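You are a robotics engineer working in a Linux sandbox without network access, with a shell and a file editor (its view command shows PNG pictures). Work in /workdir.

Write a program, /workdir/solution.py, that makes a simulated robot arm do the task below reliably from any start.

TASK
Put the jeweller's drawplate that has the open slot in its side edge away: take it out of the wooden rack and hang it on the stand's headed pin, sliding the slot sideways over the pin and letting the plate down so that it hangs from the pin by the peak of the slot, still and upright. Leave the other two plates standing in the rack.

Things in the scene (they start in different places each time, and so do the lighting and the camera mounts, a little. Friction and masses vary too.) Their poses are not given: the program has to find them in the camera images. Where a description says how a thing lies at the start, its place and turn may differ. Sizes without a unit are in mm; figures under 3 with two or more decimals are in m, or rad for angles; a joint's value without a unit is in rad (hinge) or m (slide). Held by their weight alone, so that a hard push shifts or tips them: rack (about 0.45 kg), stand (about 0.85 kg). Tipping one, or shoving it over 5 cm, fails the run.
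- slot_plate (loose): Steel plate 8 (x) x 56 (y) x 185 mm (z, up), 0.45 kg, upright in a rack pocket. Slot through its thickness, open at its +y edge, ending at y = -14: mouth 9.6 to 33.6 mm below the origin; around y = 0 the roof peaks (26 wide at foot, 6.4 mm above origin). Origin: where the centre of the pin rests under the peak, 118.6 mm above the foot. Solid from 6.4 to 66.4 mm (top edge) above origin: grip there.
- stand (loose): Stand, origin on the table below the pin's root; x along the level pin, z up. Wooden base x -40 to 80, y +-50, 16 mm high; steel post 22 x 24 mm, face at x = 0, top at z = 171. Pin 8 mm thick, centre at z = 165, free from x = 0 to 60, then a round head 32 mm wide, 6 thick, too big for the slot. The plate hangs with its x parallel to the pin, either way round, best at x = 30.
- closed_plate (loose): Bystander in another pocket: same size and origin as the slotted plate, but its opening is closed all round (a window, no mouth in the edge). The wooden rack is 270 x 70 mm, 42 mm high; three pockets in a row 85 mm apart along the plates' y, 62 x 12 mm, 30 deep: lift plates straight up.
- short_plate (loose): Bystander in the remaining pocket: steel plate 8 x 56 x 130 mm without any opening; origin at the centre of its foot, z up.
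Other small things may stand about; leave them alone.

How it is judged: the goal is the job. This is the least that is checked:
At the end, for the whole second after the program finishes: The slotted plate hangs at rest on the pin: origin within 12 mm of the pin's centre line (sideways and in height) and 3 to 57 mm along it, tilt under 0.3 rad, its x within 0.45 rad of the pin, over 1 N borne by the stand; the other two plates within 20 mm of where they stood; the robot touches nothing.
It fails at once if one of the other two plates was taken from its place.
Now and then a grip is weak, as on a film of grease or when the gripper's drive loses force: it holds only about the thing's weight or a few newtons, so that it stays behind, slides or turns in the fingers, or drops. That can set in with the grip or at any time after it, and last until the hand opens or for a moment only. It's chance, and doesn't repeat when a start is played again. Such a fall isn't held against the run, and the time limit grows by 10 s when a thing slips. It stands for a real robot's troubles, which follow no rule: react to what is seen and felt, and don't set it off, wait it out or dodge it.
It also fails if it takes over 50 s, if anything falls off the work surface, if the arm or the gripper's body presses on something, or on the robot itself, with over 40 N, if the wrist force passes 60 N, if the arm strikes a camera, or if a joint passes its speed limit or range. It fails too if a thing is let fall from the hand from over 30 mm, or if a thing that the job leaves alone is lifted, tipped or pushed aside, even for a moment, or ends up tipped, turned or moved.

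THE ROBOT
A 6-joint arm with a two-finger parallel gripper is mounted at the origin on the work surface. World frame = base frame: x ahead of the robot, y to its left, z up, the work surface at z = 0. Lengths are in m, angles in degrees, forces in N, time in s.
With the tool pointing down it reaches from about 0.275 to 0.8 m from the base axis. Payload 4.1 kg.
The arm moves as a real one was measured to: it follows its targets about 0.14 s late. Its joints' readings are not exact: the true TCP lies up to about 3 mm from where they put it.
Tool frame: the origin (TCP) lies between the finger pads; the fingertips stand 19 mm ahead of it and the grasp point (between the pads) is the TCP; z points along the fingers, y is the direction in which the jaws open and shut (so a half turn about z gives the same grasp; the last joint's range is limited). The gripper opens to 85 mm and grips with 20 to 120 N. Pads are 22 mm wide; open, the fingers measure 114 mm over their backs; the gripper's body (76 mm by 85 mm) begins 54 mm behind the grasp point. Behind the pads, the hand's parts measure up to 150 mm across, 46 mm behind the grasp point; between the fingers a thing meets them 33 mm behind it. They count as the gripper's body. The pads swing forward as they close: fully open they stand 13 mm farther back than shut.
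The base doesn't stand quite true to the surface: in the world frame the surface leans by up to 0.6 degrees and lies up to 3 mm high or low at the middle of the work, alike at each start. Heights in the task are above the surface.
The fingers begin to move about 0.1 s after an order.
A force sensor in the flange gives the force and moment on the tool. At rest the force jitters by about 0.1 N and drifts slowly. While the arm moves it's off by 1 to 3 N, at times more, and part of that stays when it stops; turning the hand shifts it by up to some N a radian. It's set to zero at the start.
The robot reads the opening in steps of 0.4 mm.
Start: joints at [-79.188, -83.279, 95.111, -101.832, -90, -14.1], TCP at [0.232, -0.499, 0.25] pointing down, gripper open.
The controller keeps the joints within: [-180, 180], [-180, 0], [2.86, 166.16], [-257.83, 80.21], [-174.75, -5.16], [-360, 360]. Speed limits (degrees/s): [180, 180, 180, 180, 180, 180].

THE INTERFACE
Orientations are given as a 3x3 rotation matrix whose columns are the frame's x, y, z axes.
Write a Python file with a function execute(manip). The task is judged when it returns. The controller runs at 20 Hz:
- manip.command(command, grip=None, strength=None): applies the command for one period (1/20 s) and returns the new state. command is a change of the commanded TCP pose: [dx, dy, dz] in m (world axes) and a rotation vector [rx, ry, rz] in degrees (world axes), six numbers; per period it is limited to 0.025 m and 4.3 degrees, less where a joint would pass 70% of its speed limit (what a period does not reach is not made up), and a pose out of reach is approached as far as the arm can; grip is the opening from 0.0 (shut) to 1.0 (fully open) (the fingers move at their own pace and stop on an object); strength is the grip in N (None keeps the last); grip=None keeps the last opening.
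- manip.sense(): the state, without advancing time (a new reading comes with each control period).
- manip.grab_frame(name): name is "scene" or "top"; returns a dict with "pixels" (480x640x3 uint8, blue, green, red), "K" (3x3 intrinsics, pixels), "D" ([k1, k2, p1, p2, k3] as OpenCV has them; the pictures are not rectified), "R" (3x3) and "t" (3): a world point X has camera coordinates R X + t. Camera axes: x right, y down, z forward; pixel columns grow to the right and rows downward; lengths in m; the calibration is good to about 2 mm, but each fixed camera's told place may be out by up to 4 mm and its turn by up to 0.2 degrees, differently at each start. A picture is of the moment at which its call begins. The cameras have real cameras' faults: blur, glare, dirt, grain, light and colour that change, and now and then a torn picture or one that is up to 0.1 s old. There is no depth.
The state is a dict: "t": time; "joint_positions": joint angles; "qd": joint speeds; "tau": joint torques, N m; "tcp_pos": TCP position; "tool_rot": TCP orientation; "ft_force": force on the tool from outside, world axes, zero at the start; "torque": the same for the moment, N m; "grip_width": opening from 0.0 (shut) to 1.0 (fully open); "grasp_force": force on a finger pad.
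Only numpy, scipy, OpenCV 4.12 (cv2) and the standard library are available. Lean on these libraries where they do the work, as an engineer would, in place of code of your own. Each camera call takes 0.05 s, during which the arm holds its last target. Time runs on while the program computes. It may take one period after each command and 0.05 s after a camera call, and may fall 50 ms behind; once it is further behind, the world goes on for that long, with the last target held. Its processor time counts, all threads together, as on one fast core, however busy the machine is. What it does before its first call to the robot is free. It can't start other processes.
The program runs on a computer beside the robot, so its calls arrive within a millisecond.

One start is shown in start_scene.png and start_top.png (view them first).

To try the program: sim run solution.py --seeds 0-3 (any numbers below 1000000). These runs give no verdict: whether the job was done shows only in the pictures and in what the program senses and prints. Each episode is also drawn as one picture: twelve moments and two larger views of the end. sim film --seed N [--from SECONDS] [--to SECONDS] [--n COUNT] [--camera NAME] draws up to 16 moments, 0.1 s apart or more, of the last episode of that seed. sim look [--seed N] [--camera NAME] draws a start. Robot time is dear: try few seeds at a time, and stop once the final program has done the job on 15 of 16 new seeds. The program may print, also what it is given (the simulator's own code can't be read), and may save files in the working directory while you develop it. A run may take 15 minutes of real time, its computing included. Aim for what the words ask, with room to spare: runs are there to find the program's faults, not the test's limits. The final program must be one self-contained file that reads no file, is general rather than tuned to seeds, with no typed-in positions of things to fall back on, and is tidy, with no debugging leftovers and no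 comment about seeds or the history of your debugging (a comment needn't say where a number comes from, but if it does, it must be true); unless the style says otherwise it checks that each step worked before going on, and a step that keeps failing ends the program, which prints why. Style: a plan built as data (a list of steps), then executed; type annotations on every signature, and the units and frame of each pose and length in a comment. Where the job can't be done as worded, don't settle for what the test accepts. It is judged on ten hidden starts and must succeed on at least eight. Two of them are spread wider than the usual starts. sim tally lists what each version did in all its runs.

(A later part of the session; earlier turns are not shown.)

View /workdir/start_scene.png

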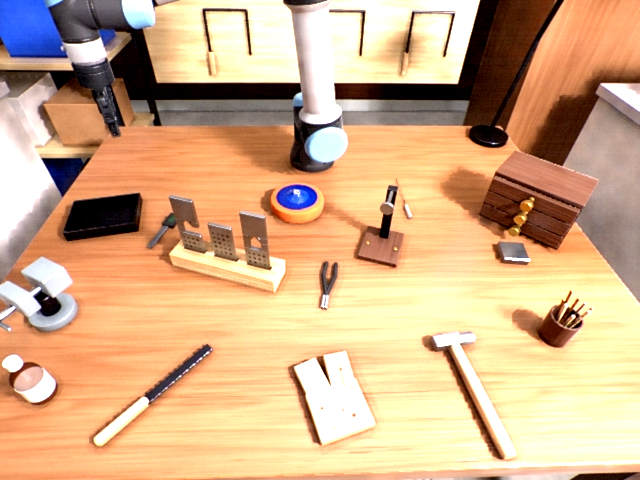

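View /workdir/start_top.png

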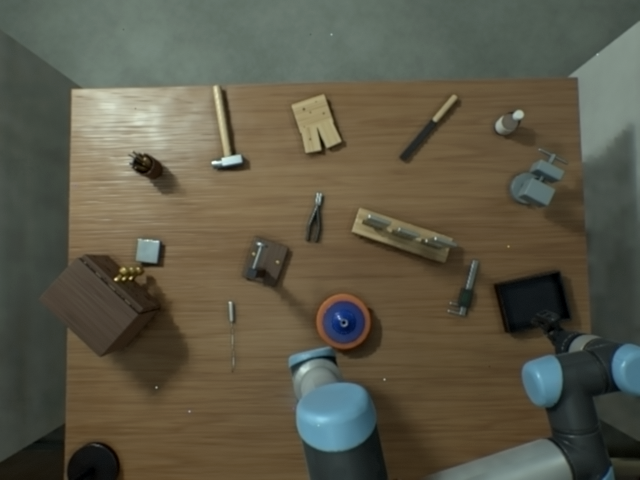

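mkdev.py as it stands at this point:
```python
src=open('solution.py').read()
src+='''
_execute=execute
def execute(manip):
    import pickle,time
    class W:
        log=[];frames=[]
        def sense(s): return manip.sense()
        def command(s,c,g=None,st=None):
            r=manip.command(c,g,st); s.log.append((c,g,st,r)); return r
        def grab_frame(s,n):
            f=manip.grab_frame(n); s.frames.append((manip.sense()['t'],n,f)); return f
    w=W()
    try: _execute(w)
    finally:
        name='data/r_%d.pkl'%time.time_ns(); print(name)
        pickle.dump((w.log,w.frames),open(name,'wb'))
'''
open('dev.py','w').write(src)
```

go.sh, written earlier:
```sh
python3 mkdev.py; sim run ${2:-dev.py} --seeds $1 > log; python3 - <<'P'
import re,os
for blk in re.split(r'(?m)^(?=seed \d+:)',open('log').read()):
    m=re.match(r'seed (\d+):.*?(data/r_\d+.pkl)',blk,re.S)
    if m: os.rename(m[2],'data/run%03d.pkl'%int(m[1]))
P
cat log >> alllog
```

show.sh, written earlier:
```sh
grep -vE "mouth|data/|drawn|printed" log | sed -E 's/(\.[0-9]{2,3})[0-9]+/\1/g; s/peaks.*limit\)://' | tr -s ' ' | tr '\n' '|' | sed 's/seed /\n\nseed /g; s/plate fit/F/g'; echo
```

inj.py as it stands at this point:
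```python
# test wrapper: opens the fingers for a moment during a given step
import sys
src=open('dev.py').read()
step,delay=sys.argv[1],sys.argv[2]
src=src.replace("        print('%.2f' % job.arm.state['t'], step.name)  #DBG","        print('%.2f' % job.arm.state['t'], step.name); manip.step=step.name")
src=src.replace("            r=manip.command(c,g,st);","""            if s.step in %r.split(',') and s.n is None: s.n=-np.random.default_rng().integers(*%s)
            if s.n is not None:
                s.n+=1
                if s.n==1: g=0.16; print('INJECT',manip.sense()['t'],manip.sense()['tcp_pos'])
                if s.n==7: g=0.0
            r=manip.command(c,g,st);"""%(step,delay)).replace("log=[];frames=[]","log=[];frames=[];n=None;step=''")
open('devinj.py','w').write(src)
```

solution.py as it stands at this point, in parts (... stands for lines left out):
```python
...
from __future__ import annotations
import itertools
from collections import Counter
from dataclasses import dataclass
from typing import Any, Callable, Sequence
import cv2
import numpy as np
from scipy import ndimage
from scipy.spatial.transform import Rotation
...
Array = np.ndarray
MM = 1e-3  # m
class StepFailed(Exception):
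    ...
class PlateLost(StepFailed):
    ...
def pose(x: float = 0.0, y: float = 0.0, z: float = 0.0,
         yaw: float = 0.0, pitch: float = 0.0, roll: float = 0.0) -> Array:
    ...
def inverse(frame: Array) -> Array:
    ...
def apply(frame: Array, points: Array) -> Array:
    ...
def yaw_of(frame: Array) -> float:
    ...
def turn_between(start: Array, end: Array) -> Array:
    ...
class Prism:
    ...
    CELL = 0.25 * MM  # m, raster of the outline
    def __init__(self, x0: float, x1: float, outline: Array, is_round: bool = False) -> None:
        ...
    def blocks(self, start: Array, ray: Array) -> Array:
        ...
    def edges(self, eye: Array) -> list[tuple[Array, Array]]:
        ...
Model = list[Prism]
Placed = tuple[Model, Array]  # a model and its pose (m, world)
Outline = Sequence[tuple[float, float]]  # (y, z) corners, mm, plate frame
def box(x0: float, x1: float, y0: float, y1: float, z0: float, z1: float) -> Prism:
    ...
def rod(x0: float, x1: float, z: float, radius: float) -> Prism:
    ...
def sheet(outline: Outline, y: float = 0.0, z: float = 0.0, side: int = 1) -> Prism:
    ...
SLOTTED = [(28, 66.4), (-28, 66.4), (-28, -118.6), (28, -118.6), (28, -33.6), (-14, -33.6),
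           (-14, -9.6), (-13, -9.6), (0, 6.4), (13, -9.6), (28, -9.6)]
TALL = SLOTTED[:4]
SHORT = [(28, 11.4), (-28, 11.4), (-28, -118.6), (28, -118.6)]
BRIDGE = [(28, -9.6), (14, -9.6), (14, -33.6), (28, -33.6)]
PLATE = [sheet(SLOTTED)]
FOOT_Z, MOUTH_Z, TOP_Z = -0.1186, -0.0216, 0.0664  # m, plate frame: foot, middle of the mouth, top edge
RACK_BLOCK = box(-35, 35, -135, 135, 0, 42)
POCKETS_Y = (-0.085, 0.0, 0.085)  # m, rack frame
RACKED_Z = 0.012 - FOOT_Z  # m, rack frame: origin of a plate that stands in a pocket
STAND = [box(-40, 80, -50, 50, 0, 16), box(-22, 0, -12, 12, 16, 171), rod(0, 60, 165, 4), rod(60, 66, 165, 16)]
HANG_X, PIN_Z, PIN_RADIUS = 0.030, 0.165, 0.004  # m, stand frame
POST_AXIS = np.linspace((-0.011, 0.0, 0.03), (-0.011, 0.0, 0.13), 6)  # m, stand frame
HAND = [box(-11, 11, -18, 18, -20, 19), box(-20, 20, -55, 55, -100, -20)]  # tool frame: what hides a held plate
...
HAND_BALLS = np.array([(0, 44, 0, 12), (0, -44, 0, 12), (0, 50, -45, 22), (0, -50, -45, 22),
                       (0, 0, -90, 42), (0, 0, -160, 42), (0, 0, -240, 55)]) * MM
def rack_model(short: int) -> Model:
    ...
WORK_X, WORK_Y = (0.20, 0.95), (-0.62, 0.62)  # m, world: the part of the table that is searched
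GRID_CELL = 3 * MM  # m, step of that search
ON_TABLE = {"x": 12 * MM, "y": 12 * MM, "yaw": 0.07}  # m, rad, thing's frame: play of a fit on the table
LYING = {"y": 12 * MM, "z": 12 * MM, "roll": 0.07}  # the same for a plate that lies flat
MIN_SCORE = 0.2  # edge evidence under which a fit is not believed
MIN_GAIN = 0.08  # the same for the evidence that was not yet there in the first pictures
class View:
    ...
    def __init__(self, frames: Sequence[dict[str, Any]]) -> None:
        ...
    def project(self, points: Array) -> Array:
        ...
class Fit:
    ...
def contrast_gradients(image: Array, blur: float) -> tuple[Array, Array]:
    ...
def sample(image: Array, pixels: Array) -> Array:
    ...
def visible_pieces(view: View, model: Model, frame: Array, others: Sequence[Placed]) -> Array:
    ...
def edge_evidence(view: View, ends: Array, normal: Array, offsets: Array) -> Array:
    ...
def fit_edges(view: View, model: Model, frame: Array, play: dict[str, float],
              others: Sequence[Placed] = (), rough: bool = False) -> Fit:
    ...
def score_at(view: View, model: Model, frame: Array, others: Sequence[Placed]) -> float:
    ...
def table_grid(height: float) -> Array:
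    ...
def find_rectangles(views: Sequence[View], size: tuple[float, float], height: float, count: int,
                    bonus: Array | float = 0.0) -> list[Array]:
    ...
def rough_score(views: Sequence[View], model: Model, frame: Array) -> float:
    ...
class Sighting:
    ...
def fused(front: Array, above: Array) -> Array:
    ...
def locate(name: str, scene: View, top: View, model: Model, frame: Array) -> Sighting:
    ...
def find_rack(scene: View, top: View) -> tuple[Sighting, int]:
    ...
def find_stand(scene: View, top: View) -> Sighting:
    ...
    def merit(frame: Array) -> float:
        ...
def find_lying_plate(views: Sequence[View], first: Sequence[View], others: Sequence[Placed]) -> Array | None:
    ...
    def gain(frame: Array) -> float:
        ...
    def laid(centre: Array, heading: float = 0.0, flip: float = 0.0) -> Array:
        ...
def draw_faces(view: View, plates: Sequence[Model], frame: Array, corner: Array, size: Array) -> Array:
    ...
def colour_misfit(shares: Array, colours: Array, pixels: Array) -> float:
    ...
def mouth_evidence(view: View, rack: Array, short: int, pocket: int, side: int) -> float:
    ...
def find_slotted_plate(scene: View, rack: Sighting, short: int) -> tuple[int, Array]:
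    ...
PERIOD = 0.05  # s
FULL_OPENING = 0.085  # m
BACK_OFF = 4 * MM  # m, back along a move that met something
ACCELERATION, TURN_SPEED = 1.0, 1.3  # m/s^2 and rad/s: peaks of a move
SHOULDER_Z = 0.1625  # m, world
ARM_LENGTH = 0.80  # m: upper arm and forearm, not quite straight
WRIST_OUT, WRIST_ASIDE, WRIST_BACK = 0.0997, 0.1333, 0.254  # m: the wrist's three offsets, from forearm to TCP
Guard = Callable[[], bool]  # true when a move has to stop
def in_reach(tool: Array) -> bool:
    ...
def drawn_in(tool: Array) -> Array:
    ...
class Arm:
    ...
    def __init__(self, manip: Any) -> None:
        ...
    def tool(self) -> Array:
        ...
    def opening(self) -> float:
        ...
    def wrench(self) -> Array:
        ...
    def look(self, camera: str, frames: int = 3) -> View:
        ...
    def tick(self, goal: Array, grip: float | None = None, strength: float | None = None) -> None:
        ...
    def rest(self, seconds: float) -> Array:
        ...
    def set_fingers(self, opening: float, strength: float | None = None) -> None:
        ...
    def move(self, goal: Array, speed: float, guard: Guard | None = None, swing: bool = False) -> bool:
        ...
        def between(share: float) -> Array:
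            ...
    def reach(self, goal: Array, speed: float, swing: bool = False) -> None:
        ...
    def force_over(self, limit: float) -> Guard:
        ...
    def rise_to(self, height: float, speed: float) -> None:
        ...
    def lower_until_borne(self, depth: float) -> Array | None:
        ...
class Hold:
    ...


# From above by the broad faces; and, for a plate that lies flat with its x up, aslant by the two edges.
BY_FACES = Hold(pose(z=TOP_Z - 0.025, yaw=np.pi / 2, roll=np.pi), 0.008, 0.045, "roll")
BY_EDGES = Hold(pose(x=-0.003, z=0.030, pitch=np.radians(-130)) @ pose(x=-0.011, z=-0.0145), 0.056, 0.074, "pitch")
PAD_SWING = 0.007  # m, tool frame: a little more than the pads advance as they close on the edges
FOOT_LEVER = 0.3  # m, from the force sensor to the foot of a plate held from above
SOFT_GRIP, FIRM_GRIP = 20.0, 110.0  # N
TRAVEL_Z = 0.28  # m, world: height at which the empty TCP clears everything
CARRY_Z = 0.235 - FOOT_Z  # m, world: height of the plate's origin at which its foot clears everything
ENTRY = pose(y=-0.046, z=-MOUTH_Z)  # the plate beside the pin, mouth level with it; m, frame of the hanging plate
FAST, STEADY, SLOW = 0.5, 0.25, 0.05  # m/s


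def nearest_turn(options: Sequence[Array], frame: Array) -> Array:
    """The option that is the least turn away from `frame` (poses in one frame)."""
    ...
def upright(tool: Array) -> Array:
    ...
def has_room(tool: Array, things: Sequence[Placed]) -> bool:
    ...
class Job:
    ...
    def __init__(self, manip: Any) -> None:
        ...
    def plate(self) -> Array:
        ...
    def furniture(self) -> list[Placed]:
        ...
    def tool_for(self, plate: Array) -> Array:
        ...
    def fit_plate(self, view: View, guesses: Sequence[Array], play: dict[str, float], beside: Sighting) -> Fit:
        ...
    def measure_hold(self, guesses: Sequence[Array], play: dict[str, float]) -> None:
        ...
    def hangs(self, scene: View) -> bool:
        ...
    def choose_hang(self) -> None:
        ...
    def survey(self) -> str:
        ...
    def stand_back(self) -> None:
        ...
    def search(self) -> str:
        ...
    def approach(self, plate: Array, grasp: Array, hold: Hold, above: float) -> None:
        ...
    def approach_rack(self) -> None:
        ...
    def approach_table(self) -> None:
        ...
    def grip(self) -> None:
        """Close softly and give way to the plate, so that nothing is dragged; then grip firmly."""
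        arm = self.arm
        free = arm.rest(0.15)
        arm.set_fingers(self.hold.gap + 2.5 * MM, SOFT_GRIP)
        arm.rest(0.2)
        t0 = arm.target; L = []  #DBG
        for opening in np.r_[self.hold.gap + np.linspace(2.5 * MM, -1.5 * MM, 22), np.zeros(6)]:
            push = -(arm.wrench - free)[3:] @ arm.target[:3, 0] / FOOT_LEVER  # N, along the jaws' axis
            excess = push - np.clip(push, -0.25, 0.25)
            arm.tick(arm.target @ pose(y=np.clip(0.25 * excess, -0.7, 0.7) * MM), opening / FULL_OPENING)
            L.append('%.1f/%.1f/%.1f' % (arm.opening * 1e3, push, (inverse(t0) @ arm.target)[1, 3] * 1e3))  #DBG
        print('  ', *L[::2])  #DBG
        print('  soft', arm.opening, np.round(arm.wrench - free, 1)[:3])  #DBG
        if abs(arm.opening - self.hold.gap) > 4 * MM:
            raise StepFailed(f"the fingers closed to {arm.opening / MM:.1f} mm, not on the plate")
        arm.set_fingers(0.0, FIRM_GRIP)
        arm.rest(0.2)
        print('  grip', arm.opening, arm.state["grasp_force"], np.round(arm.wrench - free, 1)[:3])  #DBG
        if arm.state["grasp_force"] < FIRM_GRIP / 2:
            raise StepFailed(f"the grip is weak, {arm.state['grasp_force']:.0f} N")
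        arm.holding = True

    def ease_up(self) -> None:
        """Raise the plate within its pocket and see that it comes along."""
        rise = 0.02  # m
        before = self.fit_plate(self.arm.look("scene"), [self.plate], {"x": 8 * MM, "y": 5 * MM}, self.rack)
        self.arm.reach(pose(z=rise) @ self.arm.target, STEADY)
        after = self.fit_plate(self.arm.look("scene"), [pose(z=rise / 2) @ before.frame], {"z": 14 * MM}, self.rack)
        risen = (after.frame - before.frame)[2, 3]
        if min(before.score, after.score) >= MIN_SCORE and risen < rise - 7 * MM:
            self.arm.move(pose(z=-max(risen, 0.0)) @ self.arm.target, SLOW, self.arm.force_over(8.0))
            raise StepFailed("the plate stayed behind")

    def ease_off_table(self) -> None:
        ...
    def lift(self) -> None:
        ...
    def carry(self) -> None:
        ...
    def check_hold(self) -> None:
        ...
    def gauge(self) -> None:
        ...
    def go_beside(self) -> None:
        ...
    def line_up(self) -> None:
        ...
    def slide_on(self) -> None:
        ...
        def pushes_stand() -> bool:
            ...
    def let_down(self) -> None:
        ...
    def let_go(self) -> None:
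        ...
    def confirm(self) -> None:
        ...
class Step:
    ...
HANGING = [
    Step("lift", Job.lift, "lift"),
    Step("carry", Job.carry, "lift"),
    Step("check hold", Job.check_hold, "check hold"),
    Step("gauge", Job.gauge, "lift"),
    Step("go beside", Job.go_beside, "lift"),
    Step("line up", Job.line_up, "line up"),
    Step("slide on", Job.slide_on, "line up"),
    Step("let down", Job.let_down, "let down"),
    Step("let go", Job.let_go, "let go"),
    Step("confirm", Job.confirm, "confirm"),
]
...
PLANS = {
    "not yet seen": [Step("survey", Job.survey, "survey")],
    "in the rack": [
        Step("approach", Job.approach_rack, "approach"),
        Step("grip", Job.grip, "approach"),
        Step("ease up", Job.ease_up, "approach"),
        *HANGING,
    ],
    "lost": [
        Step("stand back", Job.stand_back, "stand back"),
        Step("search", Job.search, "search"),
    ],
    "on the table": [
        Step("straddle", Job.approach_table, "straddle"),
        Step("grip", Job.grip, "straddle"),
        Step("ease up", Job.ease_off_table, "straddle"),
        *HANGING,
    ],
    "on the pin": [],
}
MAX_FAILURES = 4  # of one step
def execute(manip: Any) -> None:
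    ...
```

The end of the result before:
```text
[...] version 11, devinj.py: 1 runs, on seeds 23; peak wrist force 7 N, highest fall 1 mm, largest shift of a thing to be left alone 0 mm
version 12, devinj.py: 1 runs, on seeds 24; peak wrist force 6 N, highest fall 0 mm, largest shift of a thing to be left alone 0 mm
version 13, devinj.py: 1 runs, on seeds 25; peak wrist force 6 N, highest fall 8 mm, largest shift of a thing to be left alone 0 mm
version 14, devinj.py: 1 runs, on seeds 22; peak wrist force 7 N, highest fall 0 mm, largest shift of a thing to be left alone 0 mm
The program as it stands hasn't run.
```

```bash
cd /workdir; python3 - <<'E'
s=open('solution.py').read()
def rep(a,b):
    global s
    assert s.count(a)==1,a
    s=s.replace(a,b)
rep('''        risen = (after.frame - before.frame)[2, 3]
        if min(before.score, after.score) >= MIN_SCORE and risen < rise - 7 * MM:
            self.arm.move(pose(z=-max(risen, 0.0)) @ self.arm.target, SLOW, self.arm.force_over(8.0))
            raise StepFailed("the plate stayed behind")''','''        risen = (after.frame - before.frame)[2, 3] if min(before.score, after.score) >= MIN_SCORE else rise
        if risen < rise - 7 * MM or self.arm.state["grasp_force"] < WEAK_GRIP:
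            self.arm.move(pose(z=-np.clip(risen, 0.0, rise)) @ self.arm.target, SLOW, self.arm.force_over(4.0))
            raise StepFailed("the grip is weak or the plate stayed behind")''')
rep("< FIRM_GRIP / 2:","< WEAK_GRIP:")
rep("SOFT_GRIP, FIRM_GRIP = 20.0, 110.0  # N\n","SOFT_GRIP, FIRM_GRIP = 20.0, 110.0  # N\nWEAK_GRIP = FIRM_GRIP / 2  # N: a firm grip that reads less is taken afresh\n")
open('solution.py','w').write(s)
E
python3 mkdev.py; python3 inj.py "lift" "(1,2)"; sed -i 's/if s.n==7: g=0.0/if s.n==14: g=0.0/' devinj.py; bash go.sh 26 devinj.py; bash show.sh; cp solution.py dbg_solution.py; sed -i '/#DBG$/d' solution.py; sed -n '/^# ---* vision/,/^def draw_faces/p;/^# ---* the arm/,$p' solution.py; awk 'length>120' solution.py
```

```text


seed 26: ran (41.05 s, 6.75 s of it while the program computed)| {'wrist_N': 4.94, 'joint_speed': 0.33}| 0.00 survey| rack 0.408 0.376 0.006| stand 0.410 0.280 0.011| 0.00 approach| 7.40 grip| 16.8/0.0/0.0 10.5/0.0/0.0 10.1/0.0/0.0 9.8/-0.0/0.0 9.4/0.0/0.0 9.1/0.0/0.0 8.7/0.0/0.0 8.4/0.0/0.0 8.0/-0.9/-0.2 7.7/-0.2/-0.2 7.7/0.2/-0.2 7.7/0.3/-0.2 7.7/0.2/-0.2 7.7/0.2/-0.2| soft 0.007 [-0.1 0.3 -0.1]| grip 0.006 108.261 [-0.1 -0.2 1. ]| 9.45 ease up| F 0.31/0.35 [-1.9 -1.1 -0. ] [ 0. 0. -0.]| F 0.33/0.21 [ 0. -0. 9.3] [ 0. 0. -0.]| 10.25 lift| INJECT 10.45 [ 0.602 -0.362 0.191]| Step 'lift' failed: the plate slipped out of the fingers.| 11.30 stand back| 13.35 search| rack 0.409 0.396 0.005| stand 0.409 0.272 0.003| lying [0.42, 0.42, 0.41, 0.4] 0.021 [ 0.350 -0.178 0.00 ] [0.997 0.073]| F 0.38/0.36 [-2.7 -0.1 0. ] [0. 0. 0.]| 13.35 approach| 18.77 grip| 16.8/0.0/0.0 10.5/-0.0/0.0 10.1/-0.0/0.0 9.8/0.0/0.0 9.4/0.0/0.0 9.1/0.0/0.0 8.7/0.0/0.0 8.4/-0.0/0.0 8.0/0.0/0.0 7.7/-0.2/-0.0 7.7/-0.2/-0.0 7.7/-0.2/-0.0 7.7/-0.2/-0.0 7.7/-0.2/-0.0| soft 0.007 [ 0.5 0.1 -0. ]| grip 0.007 14.248 [ 0.2 -0.1 -0.1]| Step 'grip' failed: the grip is weak, 14 N.| 20.82 approach| 21.77 grip| 16.8/0.0/0.0 10.5/-0.0/0.0 10.1/0.0/0.0 9.8/-0.0/0.0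 9.4/0.0/0.0 9.1/-0.0/0.0 8.7/0.0/0.0 8.4/-0.0/0.0 8.0/0.1/0.0 7.7/-0.2/-0.0 7.7/-0.2/-0.0 7.7/-0.2/-0.0 7.7/-0.2/-0.0 7.7/-0.2/-0.0| soft 0.007 [-0.1 -0.2 -0. ]| grip 0.006 108.309 [0. 0.1 0.9]| 23.82 ease up| F 0.31/0.34 [-1.9 -0.1 0. ] [-0. 0. -0.]| F 0.33/0.20 [-0. 0. 8.8] [-0. 0. -0.]| 24.74 lift| 26.44 carry| 28.54 check hold| F 0.55/0.04 [-0. -1.3 4.6] [-0.1 -0. -0. ]| 28.54 gauge| touch 3.429| F 0.51/0.05 [-5.2 1.2 -0. ] [-0.1 0. -0. ]| 31.43 go beside| 33.38 line up| F 0.48/0.09 [-0. 0.1 -0.9] [ 0.5 -0. -0. ]| 33.38 slide on| slide moment 0.087| 35.43 let down| seat True -1.141| 37.13 let go| 38.53 confirm| F 0.46/0.05 [0.9 0.5 0. ] [0. 0. 0.]| The plate hangs on the pin.|1 run|
# ------------------------------------------------------------------ vision
WORK_X, WORK_Y = (0.20, 0.95), (-0.62, 0.62)  # m, world: the part of the table that is searched
GRID_CELL = 3 * MM  # m, step of that search
ON_TABLE = {"x": 12 * MM, "y": 12 * MM, "yaw": 0.07}  # m, rad, thing's frame: play of a fit on the table
LYING = {"y": 12 * MM, "z": 12 * MM, "roll": 0.07}  # the same for a plate that lies flat
MIN_SCORE = 0.2  # edge evidence under which a fit is not believed
MIN_GAIN = 0.08  # the same for the evidence that was not yet there in the first pictures


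class View:
    """A calibrated picture: the median of a few frames, which is rid of tears and of some grain."""

    def __init__(self, frames: Sequence[dict[str, Any]]) -> None:
        self.K, self.D, self.R, self.t = (np.asarray(frames[0][key], float) for key in "KDRt")
        self.eye = -self.R.T @ self.t  # m, world
        median = np.median([frame["pixels"] for frame in frames], axis=0).astype(np.float32)
        self.lab = cv2.cvtColor(median / 255, cv2.COLOR_BGR2Lab)
        self.gx, self.gy = contrast_gradients(self.lab, 0.6)

    def project(self, points: Array) -> Array:
        """Pixels of world points (m), in an array of any shape."""
        cam = points @ self.R.T + self.t
        x, y = cam[..., 0] / cam[..., 2], cam[..., 1] / cam[..., 2]
        k1, k2, p1, p2, k3 = self.D
        r2 = x * x + y * y
        gain = 1 + r2 * (k1 + r2 * (k2 + r2 * k3))
        u = x * gain + 2 * p1 * x * y + p2 * (r2 + 2 * x * x)
        v = y * gain + 2 * p2 * x * y + p1 * (r2 + 2 * y * y)
        return np.stack([self.K[0, 0] * u + self.K[0, 2], self.K[1, 1] * v + self.K[1, 2]], -1)


@dataclass
class Fit:
    frame: Array  # pose of the model; m, world
    score: float  # mean edge evidence along the model's edges, 0 to 1


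def contrast_gradients(image: Array, blur: float) -> tuple[Array, Array]:
    """Colour gradients (blur in px) in units of the gradient that is usual nearby, so that glare matters little."""
    smooth = cv2.GaussianBlur(image, (0, 0), blur)
    gx, gy = (cv2.Scharr(smooth, cv2.CV_32F, *order, scale=1 / 32) for order in ((1, 0), (0, 1)))
    usual = cv2.GaussianBlur(np.sqrt((gx ** 2 + gy ** 2).sum(2)), (0, 0), 8)[..., None] + 0.4
    return gx / usual, gy / usual


def sample(image: Array, pixels: Array) -> Array:
    """Image values at an (n, m, 2) array of pixels; zero outside the picture."""
    return cv2.remap(image, pixels.astype(np.float32), None, cv2.INTER_LINEAR)


def visible_pieces(view: View, model: Model, frame: Array, others: Sequence[Placed]) -> Array:
    """Short visible pieces of the edges of a model at `frame` (world): (n, 2, 3) ends; m, model frame."""
    eye = apply(inverse(frame), view.eye)
    chains = [np.linspace(a, b, max(1, round(np.linalg.norm(b - a) / (14 * MM))) + 1)
              for prism in model for a, b in prism.edges(eye)]
    pieces = np.concatenate([np.stack([chain[:-1], chain[1:]], 1) for chain in chains])
    middle = apply(frame, pieces.mean(1))
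    ray = view.eye - middle
    ray /= np.linalg.norm(ray, axis=1, keepdims=True)
    hidden = np.zeros(len(pieces), bool)
    for prisms, place in ((model, frame), *others):
        start = apply(inverse(place), middle + 1.5 * MM * ray)
        for prism in prisms:
            hidden |= prism.blocks(start, ray @ place[:3, :3])
    return pieces[~hidden]


def edge_evidence(view: View, ends: Array, normal: Array, offsets: Array) -> Array:
    """Evidence (0 to 1) of an edge along each piece when shifted along its normal by each offset; px."""
    spots = np.linspace(ends[:, 0], ends[:, 1], 9, axis=1)[:, 1::2]
    pixels = (spots[:, :, None] + offsets[:, None] * normal[:, None, None]).reshape(-1, len(offsets), 2)
    gx, gy = (sample(g, pixels).reshape(len(ends), 4, -1, 3).mean(1) for g in (view.gx, view.gy))
    nx, ny = normal[:, 0, None, None], normal[:, 1, None, None]
    across = np.maximum(np.linalg.norm(gx * nx + gy * ny, axis=2) - np.linalg.norm(gx * ny - gy * nx, axis=2), 0)
    return ndimage.gaussian_filter1d(across / (across + 2.0), 1.5, axis=1)


def fit_edges(view: View, model: Model, frame: Array, play: dict[str, float],
              others: Sequence[Placed] = (), rough: bool = False) -> Fit:
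    """Move a model from `frame` (world) onto the picture's edges.

    `play` names the arguments of pose() that may vary, and by how much (m, rad; model frame).
    `others` may hide parts of the model.
    """
    pieces = visible_pieces(view, model, frame, others)
    if len(pieces) < 8:
        return Fit(frame, 0.0)
    span = np.array(list(play.values()))
    grid = np.array(list(itertools.product(np.linspace(-1, 1, 7 if rough else 11), repeat=len(play))))
    for share in (1.0,) if rough else (1.0, 0.35):
        ends = view.project(apply(frame, pieces))
        along = ends[:, 1] - ends[:, 0]
        length = np.linalg.norm(along, axis=1) + 1e-6
        normal = along[:, ::-1] * (1, -1) / length[:, None]
        nudged = [view.project(apply(frame @ pose(**{name: 1e-4}), pieces)) for name in play]
        slope = np.array([((n - ends).mean(1) * normal).sum(1) / 1e-4 for n in nudged])  # px per m or rad
        reach = np.ceil(1.3 * share * (span @ np.abs(slope)).max()) + 1  # px
        evidence = edge_evidence(view, ends, normal, np.arange(-reach, reach + 0.1, 0.25))
        best = np.zeros(len(play))
        for zoom in (1.0, 0.25):
            trials = best + grid * span * share * zoom
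            index = np.round((trials @ slope + reach) * 4).astype(int)
            scores = evidence[np.arange(len(ends)), index] @ length / length.sum()
            best = trials[scores.argmax()]
        frame = frame @ pose(**dict(zip(play, best)))
    return Fit(frame, float(scores.max()))


def score_at(view: View, model: Model, frame: Array, others: Sequence[Placed]) -> float:
    """Edge evidence for a model just where `frame` (m, world) has it."""
    return fit_edges(view, model, frame, {"y": 0.0}, others, rough=True).score


def table_grid(height: float) -> Array:
    """Points over the searched area at a height: (rows of y, columns of x, 3); m, world."""
    xs, ys = np.arange(*WORK_X, GRID_CELL), np.arange(*WORK_Y, GRID_CELL)
    return np.stack(np.broadcast_arrays(xs[None], ys[:, None], height), -1)


def find_rectangles(views: Sequence[View], size: tuple[float, float], height: float, count: int,
                    bonus: Array | float = 0.0) -> list[Array]:
    """Likeliest centres (poses on the table, world) of a level rectangle of a size (x, y; m) at a height (m).

    `bonus` is added to the score of each point of the table grid.
    """
    plane = table_grid(height)
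    field = np.zeros((2, *plane.shape[:2]), np.float32)  # edge directions as cos and sin of twice the angle
    for view in views:
        gx, gy = contrast_gradients(sample(view.lab, view.project(plane)), 0.8)
        field += np.array([(gx * gx - gy * gy).sum(2), 2 * (gx * gy).sum(2)]) / ((gx * gx + gy * gy).sum(2) + 2.25)
    field = ndimage.gaussian_filter(field, (0, 1, 1))
    radius = int(np.hypot(*size) / 2 / GRID_CELL) + 2
    corners = np.array([(1, -1, 0), (1, 1, 0), (-1, 1, 0), (-1, -1, 0)]) * (*size, 0) / 2
    yaws = np.radians(np.arange(-90, 90, 3.0))
    scores = np.zeros((len(yaws), *plane.shape[:2]), np.float32)
    for k, yaw in enumerate(yaws):
        points = np.round((apply(pose(yaw=yaw), corners)[:, :2] / GRID_CELL + radius) * 16).astype(int)
        sides = np.zeros((2, 2 * radius + 1, 2 * radius + 1), np.uint8)
        for i in range(4):
            cv2.line(sides[i % 2], points[i], points[(i + 1) % 4], 255, 1, cv2.LINE_AA, 4)
        kernel = (sides[0].astype(np.float32) - sides[1]) / sides.sum()
        aligned = field[0] * np.float32(np.cos(2 * yaw)) + field[1] * np.float32(np.sin(2 * yaw))
        scores[k] = cv2.filter2D(aligned, -1, kernel, borderType=cv2.BORDER_CONSTANT) + bonus
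    found = []
    for _ in range(count):
        k, j, i = np.unravel_index(scores.argmax(), scores.shape)
        found.append(pose(*plane[j, i, :2], yaw=yaws[k]))
        scores[np.arange(k - 5, k + 6) % len(yaws), max(j - 5, 0):j + 6, max(i - 5, 0):i + 6] = -1
    return found


def rough_score(views: Sequence[View], model: Model, frame: Array) -> float:
    """Mean edge evidence of all views for a model near `frame` (on the table, world)."""
    return float(np.mean([fit_edges(view, model, frame, ON_TABLE, rough=True).score for view in views]))


@dataclass
class Sighting:
    """Where a thing on the table stands; m, world."""
    frame: Array  # best estimate from both cameras
    seen: Array  # where it appears to the scene camera


def fused(front: Array, above: Array) -> Array:
    """Place (x, y; m, world) from a thing's poses to the scene camera, which is weak in depth, and the top one."""
    return above[:2, 3] + (0.3, 0.5) * (front - above)[:2, 3]


def locate(name: str, scene: View, top: View, model: Model, frame: Array) -> Sighting:
    """Fit a model near `frame` (on the table; m, world) in both views."""
    front, above = (fit_edges(view, model, frame, ON_TABLE) for view in (scene, top))
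    front = fit_edges(scene, model, front.frame, ON_TABLE)
    apart = np.linalg.norm(front.frame[:3, 3] - above.frame[:3, 3])
    confirmed = above.score >= MIN_SCORE / 2 and apart <= 22 * MM
    if front.score < (1.0 if confirmed else 1.4) * MIN_SCORE:
        raise StepFailed(f"the {name} was not recognised")
    if not confirmed:  # glare may blind the top camera
        above = front
    return Sighting(pose(*fused(front.frame, above.frame), yaw=yaw_of(front.frame)), front.frame)


def find_rack(scene: View, top: View) -> tuple[Sighting, int]:
    """The rack, and the pocket of the short plate."""
    models = [rack_model(short) for short in range(3)]
    places = find_rectangles((scene, top), (0.07, 0.27), 0.042, 5) + find_rectangles((scene,), (0.07, 0.27), 0.0, 3)
    options = itertools.product(range(3), places)
    short, frame = max(options, key=lambda option: rough_score((scene, top), models[option[0]], option[1]))
    return locate("rack", scene, top, models[short], frame), short


def find_stand(scene: View, top: View) -> Sighting:
    """The stand, told from other blocks by its dark post."""
    light = cv2.GaussianBlur(scene.lab[..., 0], (0, 0), 1.0)
    darkness = 1 - light / (cv2.morphologyEx(light, cv2.MORPH_CLOSE, np.ones((1, 31), np.uint8)) + 5)
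    posts = np.mean([sample(darkness, scene.project(table_grid(z))) for z in POST_AXIS[:, 2]], axis=0)
    near_post = cv2.dilate(posts, cv2.getStructuringElement(cv2.MORPH_ELLIPSE, (23, 23)))

    def merit(frame: Array) -> float:
        post = sample(darkness, scene.project(apply(frame, POST_AXIS))[None]).mean()
        return rough_score((scene, top), STAND, frame) + 0.1 * post

    bases = find_rectangles((scene, top), (0.12, 0.10), 0.016, 12, 0.5 * near_post)
    options = [base @ pose(yaw=turn) @ pose(x=-0.02) for base in bases for turn in (0, np.pi)]
    return locate("stand", scene, top, STAND, max(options, key=merit))


def find_lying_plate(views: Sequence[View], first: Sequence[View], others: Sequence[Placed]) -> Array | None:
    """Pose (m, world) of the slotted plate where it lies flat in `views` but did not in `first` (scene, top)."""
    def gain(frame: Array) -> float:
        fits = [fit_edges(view, PLATE, frame, LYING, others, rough=True) for view in views]
        return float(np.mean([fit.score - score_at(old, PLATE, fit.frame, others) for fit, old in zip(fits, first)]))

    def laid(centre: Array, heading: float = 0.0, flip: float = 0.0) -> Array:
        return centre @ pose(z=4 * MM, yaw=heading, pitch=np.pi / 2) @ pose(z=-(TOP_Z + FOOT_Z) / 2, yaw=flip)

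    centre = max(find_rectangles(views, (0.185, 0.056), 0.008, 10), key=lambda place: gain(laid(place)))
    options = [[fit_edges(view, PLATE, laid(centre, *turns), LYING, others) for view in views]
               for turns in itertools.product((0, np.pi), repeat=2)]
    front, above = max(options, key=lambda fits: fits[0].score + fits[1].score)
    if gain(above.frame) < 2.5 * MIN_GAIN:
        return None
    return pose(*fused(front.frame, above.frame) - above.frame[:2, 3]) @ above.frame


def draw_faces(view: View, plates: Sequence[Model], frame: Array, corner: Array, size: Array) -> Array:
# ------------------------------------------------------------------ the arm
PERIOD = 0.05  # s
FULL_OPENING = 0.085  # m
BACK_OFF = 4 * MM  # m, back along a move that met something
ACCELERATION, TURN_SPEED = 1.0, 1.3  # m/s^2 and rad/s: peaks of a move
SHOULDER_Z = 0.1625  # m, world
ARM_LENGTH = 0.80  # m: upper arm and forearm, not quite straight
WRIST_OUT, WRIST_ASIDE, WRIST_BACK = 0.0997, 0.1333, 0.254  # m: the wrist's three offsets, from forearm to TCP

Guard = Callable[[], bool]  # true when a move has to stop


def in_reach(tool: Array) -> bool:
    """Whether the arm is long enough for a tool pose (m, world) that points more or less down."""
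    x, y, z = tool[:3, 3] - WRIST_BACK * tool[:3, 2]
    radial = np.sqrt(max(x * x + y * y - WRIST_ASIDE ** 2, 0.0)) - WRIST_OUT
< truncated lines 245-425 >
...ate in its pocket; m, rack frame
    lying: Array  # the slotted plate where it fell, x up; m, world
    mirror: Array  # half turn or none: the plate's own frame in `lying`
    hold: Hold
    in_hand: Array  # the held plate; m, tool frame
    hung: Array  # the plate as it is to hang; m, world

    def __init__(self, manip: Any) -> None:
        self.arm = Arm(manip)
        self.home = self.arm.tool  # m, world: a tool pose that leaves the cameras a free view

    @property
    def plate(self) -> Array:
        """Pose of the held plate; m, world."""
        return self.arm.tool @ self.in_hand

    @property
    def furniture(self) -> list[Placed]:
        """The things besides the hand that may hide the slotted plate."""
        return [(STAND, self.stand.seen), (self.emptied_rack, self.rack.seen)]

    def tool_for(self, plate: Array) -> Array:
        """Tool pose that puts the held plate at `plate`; m, world."""
        return plate @ inverse(self.in_hand)

    def fit_plate(self, view: View, guesses: Sequence[Array], play: dict[str, float], beside: Sighting) -> Fit:
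        """Fit the plate near the guesses (m, world), less the scene camera's error at a thing `beside` it."""
        error = pose(*(beside.seen - beside.frame)[:3, 3])
        others = [(HAND, error @ self.arm.tool), *self.furniture]
        best = max((fit_edges(view, PLATE, error @ guess, play, others) for guess in guesses),
                   key=lambda fit: fit.score)
        return Fit(inverse(error) @ best.frame, best.score)

    def measure_hold(self, guesses: Sequence[Array], play: dict[str, float]) -> None:
        """Update where the plate sits in the hand near the stand; a poor picture changes nothing."""
        fit = self.fit_plate(self.arm.look("scene"), guesses, play, self.stand)
        if fit.score >= MIN_SCORE:
            self.in_hand = inverse(self.arm.tool) @ fit.frame

    def hangs(self, scene: View) -> bool:
        """Whether the picture shows the plate hanging from the pin by the peak of its slot."""
        guesses = [self.hung @ pose(x=x) for x in (0.0, -0.015, 0.015)]
        fit = self.fit_plate(scene, guesses, {"x": 10 * MM, "y": 10 * MM, "roll": 0.1}, self.stand)
        seen = pose(*(self.stand.seen - self.stand.frame)[:3, 3]) @ fit.frame
        gain = fit.score - score_at(self.first[0], PLATE, seen, self.furniture)
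        return fit.score >= MIN_SCORE and gain >= MIN_GAIN and abs((inverse(self.hung) @ fit.frame)[1, 3]) < 7 * MM

    def choose_hang(self) -> None:
        """Choose which way round the plate is to hang."""
        options = [self.stand.frame @ pose(HANG_X, 0.0, PIN_Z, turn) for turn in (0, np.pi)]
        if self.hold is BY_EDGES:  # the slanting hand has to be on the robot's side of the plate
            self.hung = max(options, key=lambda hung: self.tool_for(hung)[:2, 2] @ hung[:2, 3])
            return
        others = apply(self.rack.frame, np.array([(p.low + p.high) / 2 for p in self.emptied_rack[1:]]))[:, :2]
        roomy = [hung for hung in options if np.linalg.norm(others - (hung @ ENTRY)[:2, 3], axis=1).min() > 0.075]
        self.hung = nearest_turn(roomy or options, self.plate)

    # ---- looking
    def survey(self) -> str:
        self.first = self.arm.look("scene", 5), self.arm.look("top", 5)
        self.rack, short = find_rack(*self.first)
        pocket, self.racked = find_slotted_plate(self.first[0], self.rack, short)
        self.emptied_rack = rack_model(short)
        del self.emptied_rack[1 + pocket]
        self.stand = find_stand(*self.first)
        return "in the rack"

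    def stand_back(self) -> None:
        self.arm.holding = False
        self.arm.set_fingers(self.hold.clear)
        self.arm.rest(0.3)
        self.arm.rise_to(TRAVEL_Z + 0.04, STEADY)
        self.arm.reach(pose(z=0.07) @ self.home, FAST, swing=True)

    def search(self) -> str:
        """Find the plate after it has left the fingers; it may have shifted the rack or the stand."""
        views = self.arm.look("scene"), self.arm.look("top")
        self.rack = locate("rack", *views, self.emptied_rack, self.rack.frame)
        self.stand = locate("stand", *views, STAND, self.stand.frame)
        lying = find_lying_plate(views, self.first, self.furniture)
        if lying is not None:
            self.mirror = pose(yaw=0.0 if lying[2, 0] > 0 else np.pi)
            self.lying = lying @ self.mirror
            return "on the table"
        pocket = self.fit_plate(views[0], [self.rack.frame @ self.racked], {"x": 6 * MM, "y": 4 * MM}, self.rack)
        if pocket.score >= MIN_SCORE:
            return "in the rack"
        self.hung = nearest_turn([self.stand.frame @ pose(HANG_X, 0.0, PIN_Z, t) for t in (0, np.pi)], self.hung)
        if self.hangs(views[0]):
            return "on the pin"
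        raise StepFailed("the plate is not in its pocket, on the pin or flat on the table")

    # ---- taking the plate
    def approach(self, plate: Array, grasp: Array, hold: Hold, above: float) -> None:
        """Bring the open hand to `above` (m) over the tool pose `grasp` of a plate (m, world)."""
        self.hold, self.in_hand = hold, inverse(grasp) @ plate
        self.choose_hang()
        self.arm.holding = False
        self.arm.set_fingers(hold.clear)
        if np.linalg.norm(self.arm.tool[:2, 3] - grasp[:2, 3]) > 20 * MM:
            self.arm.reach(pose(z=TRAVEL_Z - grasp[2, 3]) @ grasp, FAST, swing=True)
        else:
            self.arm.rest(0.4)
        self.arm.reach(pose(z=above) @ grasp, 0.2)

    def approach_rack(self) -> None:
        plate = self.rack.frame @ self.racked
        grasp = nearest_turn([plate @ BY_FACES.tool @ pose(yaw=turn) for turn in (0, np.pi)], self.arm.tool)
        self.approach(plate, grasp, BY_FACES, 0.0)

    def approach_table(self) -> None:
        """Straddle the lying plate, feel for the table with the fingertips and rise just clear of it."""
        grasp = nearest_turn([self.lying @ BY_EDGES.tool @ pose(yaw=turn) for turn in (0, np.pi)], self.arm.tool)
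        if not in_reach(pose(z=TRAVEL_Z - grasp[2, 3]) @ grasp):
            raise StepFailed("the plate lies out of reach")
        if not has_room(grasp, self.furniture):
            raise StepFailed("the plate lies too near the rack or the stand for the hand")
        self.approach(self.lying @ self.mirror, grasp, BY_EDGES, 0.004)
        touch = self.arm.lower_until_borne(0.02)
        if touch is None:
            raise StepFailed("the fingertips did not find the table")
        self.arm.move(pose(z=-PAD_SWING * touch[2, 2]) @ touch, SLOW)

    def grip(self) -> None:
        """Close softly and give way to the plate, so that nothing is dragged; then grip firmly."""
        arm = self.arm
        free = arm.rest(0.15)
        arm.set_fingers(self.hold.gap + 2.5 * MM, SOFT_GRIP)
        arm.rest(0.2)
        for opening in np.r_[self.hold.gap + np.linspace(2.5 * MM, -1.5 * MM, 22), np.zeros(6)]:
            push = -(arm.wrench - free)[3:] @ arm.target[:3, 0] / FOOT_LEVER  # N, along the jaws' axis
            excess = push - np.clip(push, -0.25, 0.25)
            arm.tick(arm.target @ pose(y=np.clip(0.25 * excess, -0.7, 0.7) * MM), opening / FULL_OPENING)
        if abs(arm.opening - self.hold.gap) > 4 * MM:
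            raise StepFailed(f"the fingers closed to {arm.opening / MM:.1f} mm, not on the plate")
        arm.set_fingers(0.0, FIRM_GRIP)
        arm.rest(0.2)
        if arm.state["grasp_force"] < WEAK_GRIP:
            raise StepFailed(f"the grip is weak, {arm.state['grasp_force']:.0f} N")
        arm.holding = True

    def ease_up(self) -> None:
        """Raise the plate within its pocket and see that it comes along."""
        rise = 0.02  # m
        before = self.fit_plate(self.arm.look("scene"), [self.plate], {"x": 8 * MM, "y": 5 * MM}, self.rack)
        self.arm.reach(pose(z=rise) @ self.arm.target, STEADY)
        after = self.fit_plate(self.arm.look("scene"), [pose(z=rise / 2) @ before.frame], {"z": 14 * MM}, self.rack)
        risen = (after.frame - before.frame)[2, 3] if min(before.score, after.score) >= MIN_SCORE else rise
        if risen < rise - 7 * MM or self.arm.state["grasp_force"] < WEAK_GRIP:
            self.arm.move(pose(z=-np.clip(risen, 0.0, rise)) @ self.arm.target, SLOW, self.arm.force_over(4.0))
            raise StepFailed("the grip is weak or the plate stayed behind")

    def ease_off_table(self) -> None:
        self.arm.move(pose(z=0.01) @ self.arm.target, SLOW)

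    def lift(self) -> None:
        height = CARRY_Z + self.hold.tool[2, 3]  # m, world: of the TCP
        if not in_reach(pose(z=height - self.arm.target[2, 3]) @ self.arm.target):
            self.arm.rise_to(TRAVEL_Z - 0.05, STEADY)  # out of the pocket before the hand draws in
        self.arm.rise_to(height, STEADY)

    # ---- hanging the plate
    def carry(self) -> None:
        over_pin = drawn_in(self.tool_for(pose(z=CARRY_Z - PIN_Z) @ self.hung))
        if self.hold is BY_EDGES:  # the hand turns about its own axis only while it points down
            self.arm.reach(upright(self.arm.target), FAST)
            self.arm.reach(drawn_in(upright(over_pin)), FAST, swing=True)
        self.arm.reach(over_pin, FAST, swing=True)

    def check_hold(self) -> None:
        """See how far the plate has slid or turned in the fingers."""
        pads = pose(z=self.hold.tool[2, 3])  # m, plate frame
        guesses = [self.plate @ pads @ pose(**{self.hold.pivot: turn}) @ pose(z=-slide) @ inverse(pads)
                   for slide in (0.0, 0.015, 0.03) for turn in (0.0, -0.12, 0.12)]
        self.measure_hold(guesses, {"y": 16 * MM, "z": 10 * MM, self.hold.pivot: 0.07})

    def gauge(self) -> None:
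        """Touch the pin with the plate's foot for its height; the camera then gives the rest of its pose."""
        on_pin = self.hung @ pose(z=PIN_RADIUS - FOOT_Z)
        self.arm.reach(self.tool_for(pose(z=0.014) @ on_pin), STEADY)
        touch = self.arm.lower_until_borne(0.03)
        if touch is None:
            raise StepFailed("the plate's foot did not find the pin")
        self.in_hand = inverse(touch) @ on_pin
        self.arm.move(pose(z=0.01) @ touch, STEADY)
        self.measure_hold([self.plate], {"x": 12 * MM, "y": 8 * MM, self.hold.pivot: 0.04})

    def go_beside(self) -> None:
        entry = self.hung @ ENTRY
        self.arm.reach(self.tool_for(pose(z=(self.plate - entry)[2, 3]) @ entry), STEADY)
        self.arm.reach(self.tool_for(entry), STEADY)

    def line_up(self) -> None:
        """See that the mouth is level with the pin, and correct it if not."""
        entry = self.hung @ ENTRY
        for _ in range(3):
            guesses = [pose(z=-slide) @ self.plate for slide in (0.0, 0.012, 0.024)]
            self.measure_hold(guesses, {"y": 6 * MM, "z": 8 * MM, self.hold.pivot: 0.05})
            if np.linalg.norm((self.plate - entry)[:3, 3]) < 3 * MM:
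                return
            self.arm.reach(self.tool_for(entry), STEADY)
        raise StepFailed("the plate does not keep still in the fingers")

    def slide_on(self) -> None:
        """Slide the slot over the pin, feeling for the slight push that would tip the stand."""
        free, start = self.arm.rest(0.15), self.arm.target

        def pushes_stand() -> bool:
            return bool(np.linalg.norm((self.arm.wrench - free)[3:]) > 0.3)  # N m

        if not self.arm.move(self.tool_for(self.hung @ pose(z=-MOUTH_Z)), SLOW, pushes_stand):
            self.arm.reach(start, SLOW)
            raise StepFailed("the plate met the pin on its way in")

    def let_down(self) -> None:
        """Lower the plate until the pin bears it under the peak of the slot."""
        self.arm.move(self.tool_for(self.hung @ pose(z=0.005)), SLOW, self.arm.force_over(4.0))
        borne = self.arm.lower_until_borne((self.plate - self.hung)[2, 3] + 0.007) is not None
        if not borne or abs((self.plate - self.hung)[2, 3]) > 5 * MM:
            self.measure_hold([self.plate, self.hung], {"y": 10 * MM, "z": 12 * MM})
            if np.linalg.norm((self.plate - self.hung)[:3, 3]) > 5 * MM:
                raise StepFailed("the pin is not under the peak of the slot")

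    def let_go(self) -> None:
        self.arm.holding = False
        self.arm.set_fingers(self.hold.gap + 0.022, SOFT_GRIP)
        self.arm.rest(0.5)
        if self.arm.opening < self.hold.gap + 0.012:
            raise StepFailed("the fingers did not open")
        self.arm.reach(self.arm.target @ pose(z=-0.07), STEADY)

    def confirm(self) -> None:
        self.arm.rest(1.0)
        if not self.hangs(self.arm.look("scene")):
            raise PlateLost("the plate is not seen hanging on the pin")


# ------------------------------------------------------------------ the plan
@dataclass(frozen=True)
class Step:
    name: str
    action: Callable[[Job], str | None]  # may name the plan to go on with
    retry_from: str  # the step to go back to when this one fails


HANGING = [
    Step("lift", Job.lift, "lift"),
    Step("carry", Job.carry, "lift"),
    Step("check hold", Job.check_hold, "check hold"),
    Step("gauge", Job.gauge, "lift"),
    Step("go beside", Job.go_beside, "lift"),
    Step("line up", Job.line_up, "line up"),
    Step("slide on", Job.slide_on, "line up"),
    Step("let down", Job.let_down, "let down"),
    Step("let go", Job.let_go, "let go"),
    Step("confirm", Job.confirm, "confirm"),
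]
# One list of steps for each place where the plate can be.
PLANS = {
    "not yet seen": [Step("survey", Job.survey, "survey")],
    "in the rack": [
        Step("approach", Job.approach_rack, "approach"),
        Step("grip", Job.grip, "approach"),
        Step("ease up", Job.ease_up, "approach"),
        *HANGING,
    ],
    "lost": [
        Step("stand back", Job.stand_back, "stand back"),
        Step("search", Job.search, "search"),
    ],
    "on the table": [
        Step("straddle", Job.approach_table, "straddle"),
        Step("grip", Job.grip, "straddle"),
        Step("ease up", Job.ease_off_table, "straddle"),
        *HANGING,
    ],
    "on the pin": [],
}
MAX_FAILURES = 4  # of one step


def execute(manip: Any) -> None:
    job = Job(manip)
    failures: Counter[str] = Counter()
    plan, index = PLANS["not yet seen"], 0
    while index < len(plan):
        step = plan[index]
        try:
            place = step.action(job)
            plan, index = (plan, index + 1) if place is None else (PLANS[place], 0)
        except StepFailed as reason:
            failures[step.name] += 1
            print(f"Step '{step.name}' failed: {reason}.")
            if failures[step.name] >= MAX_FAILURES:
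                print(f"Giving up: '{step.name}' keeps failing.")
                return
            if isinstance(reason, PlateLost):
                plan, index = PLANS["lost"], 0
            else:
                index = [other.name for other in plan].index(step.retry_from)
    print("The plate hangs on the pin.")
```

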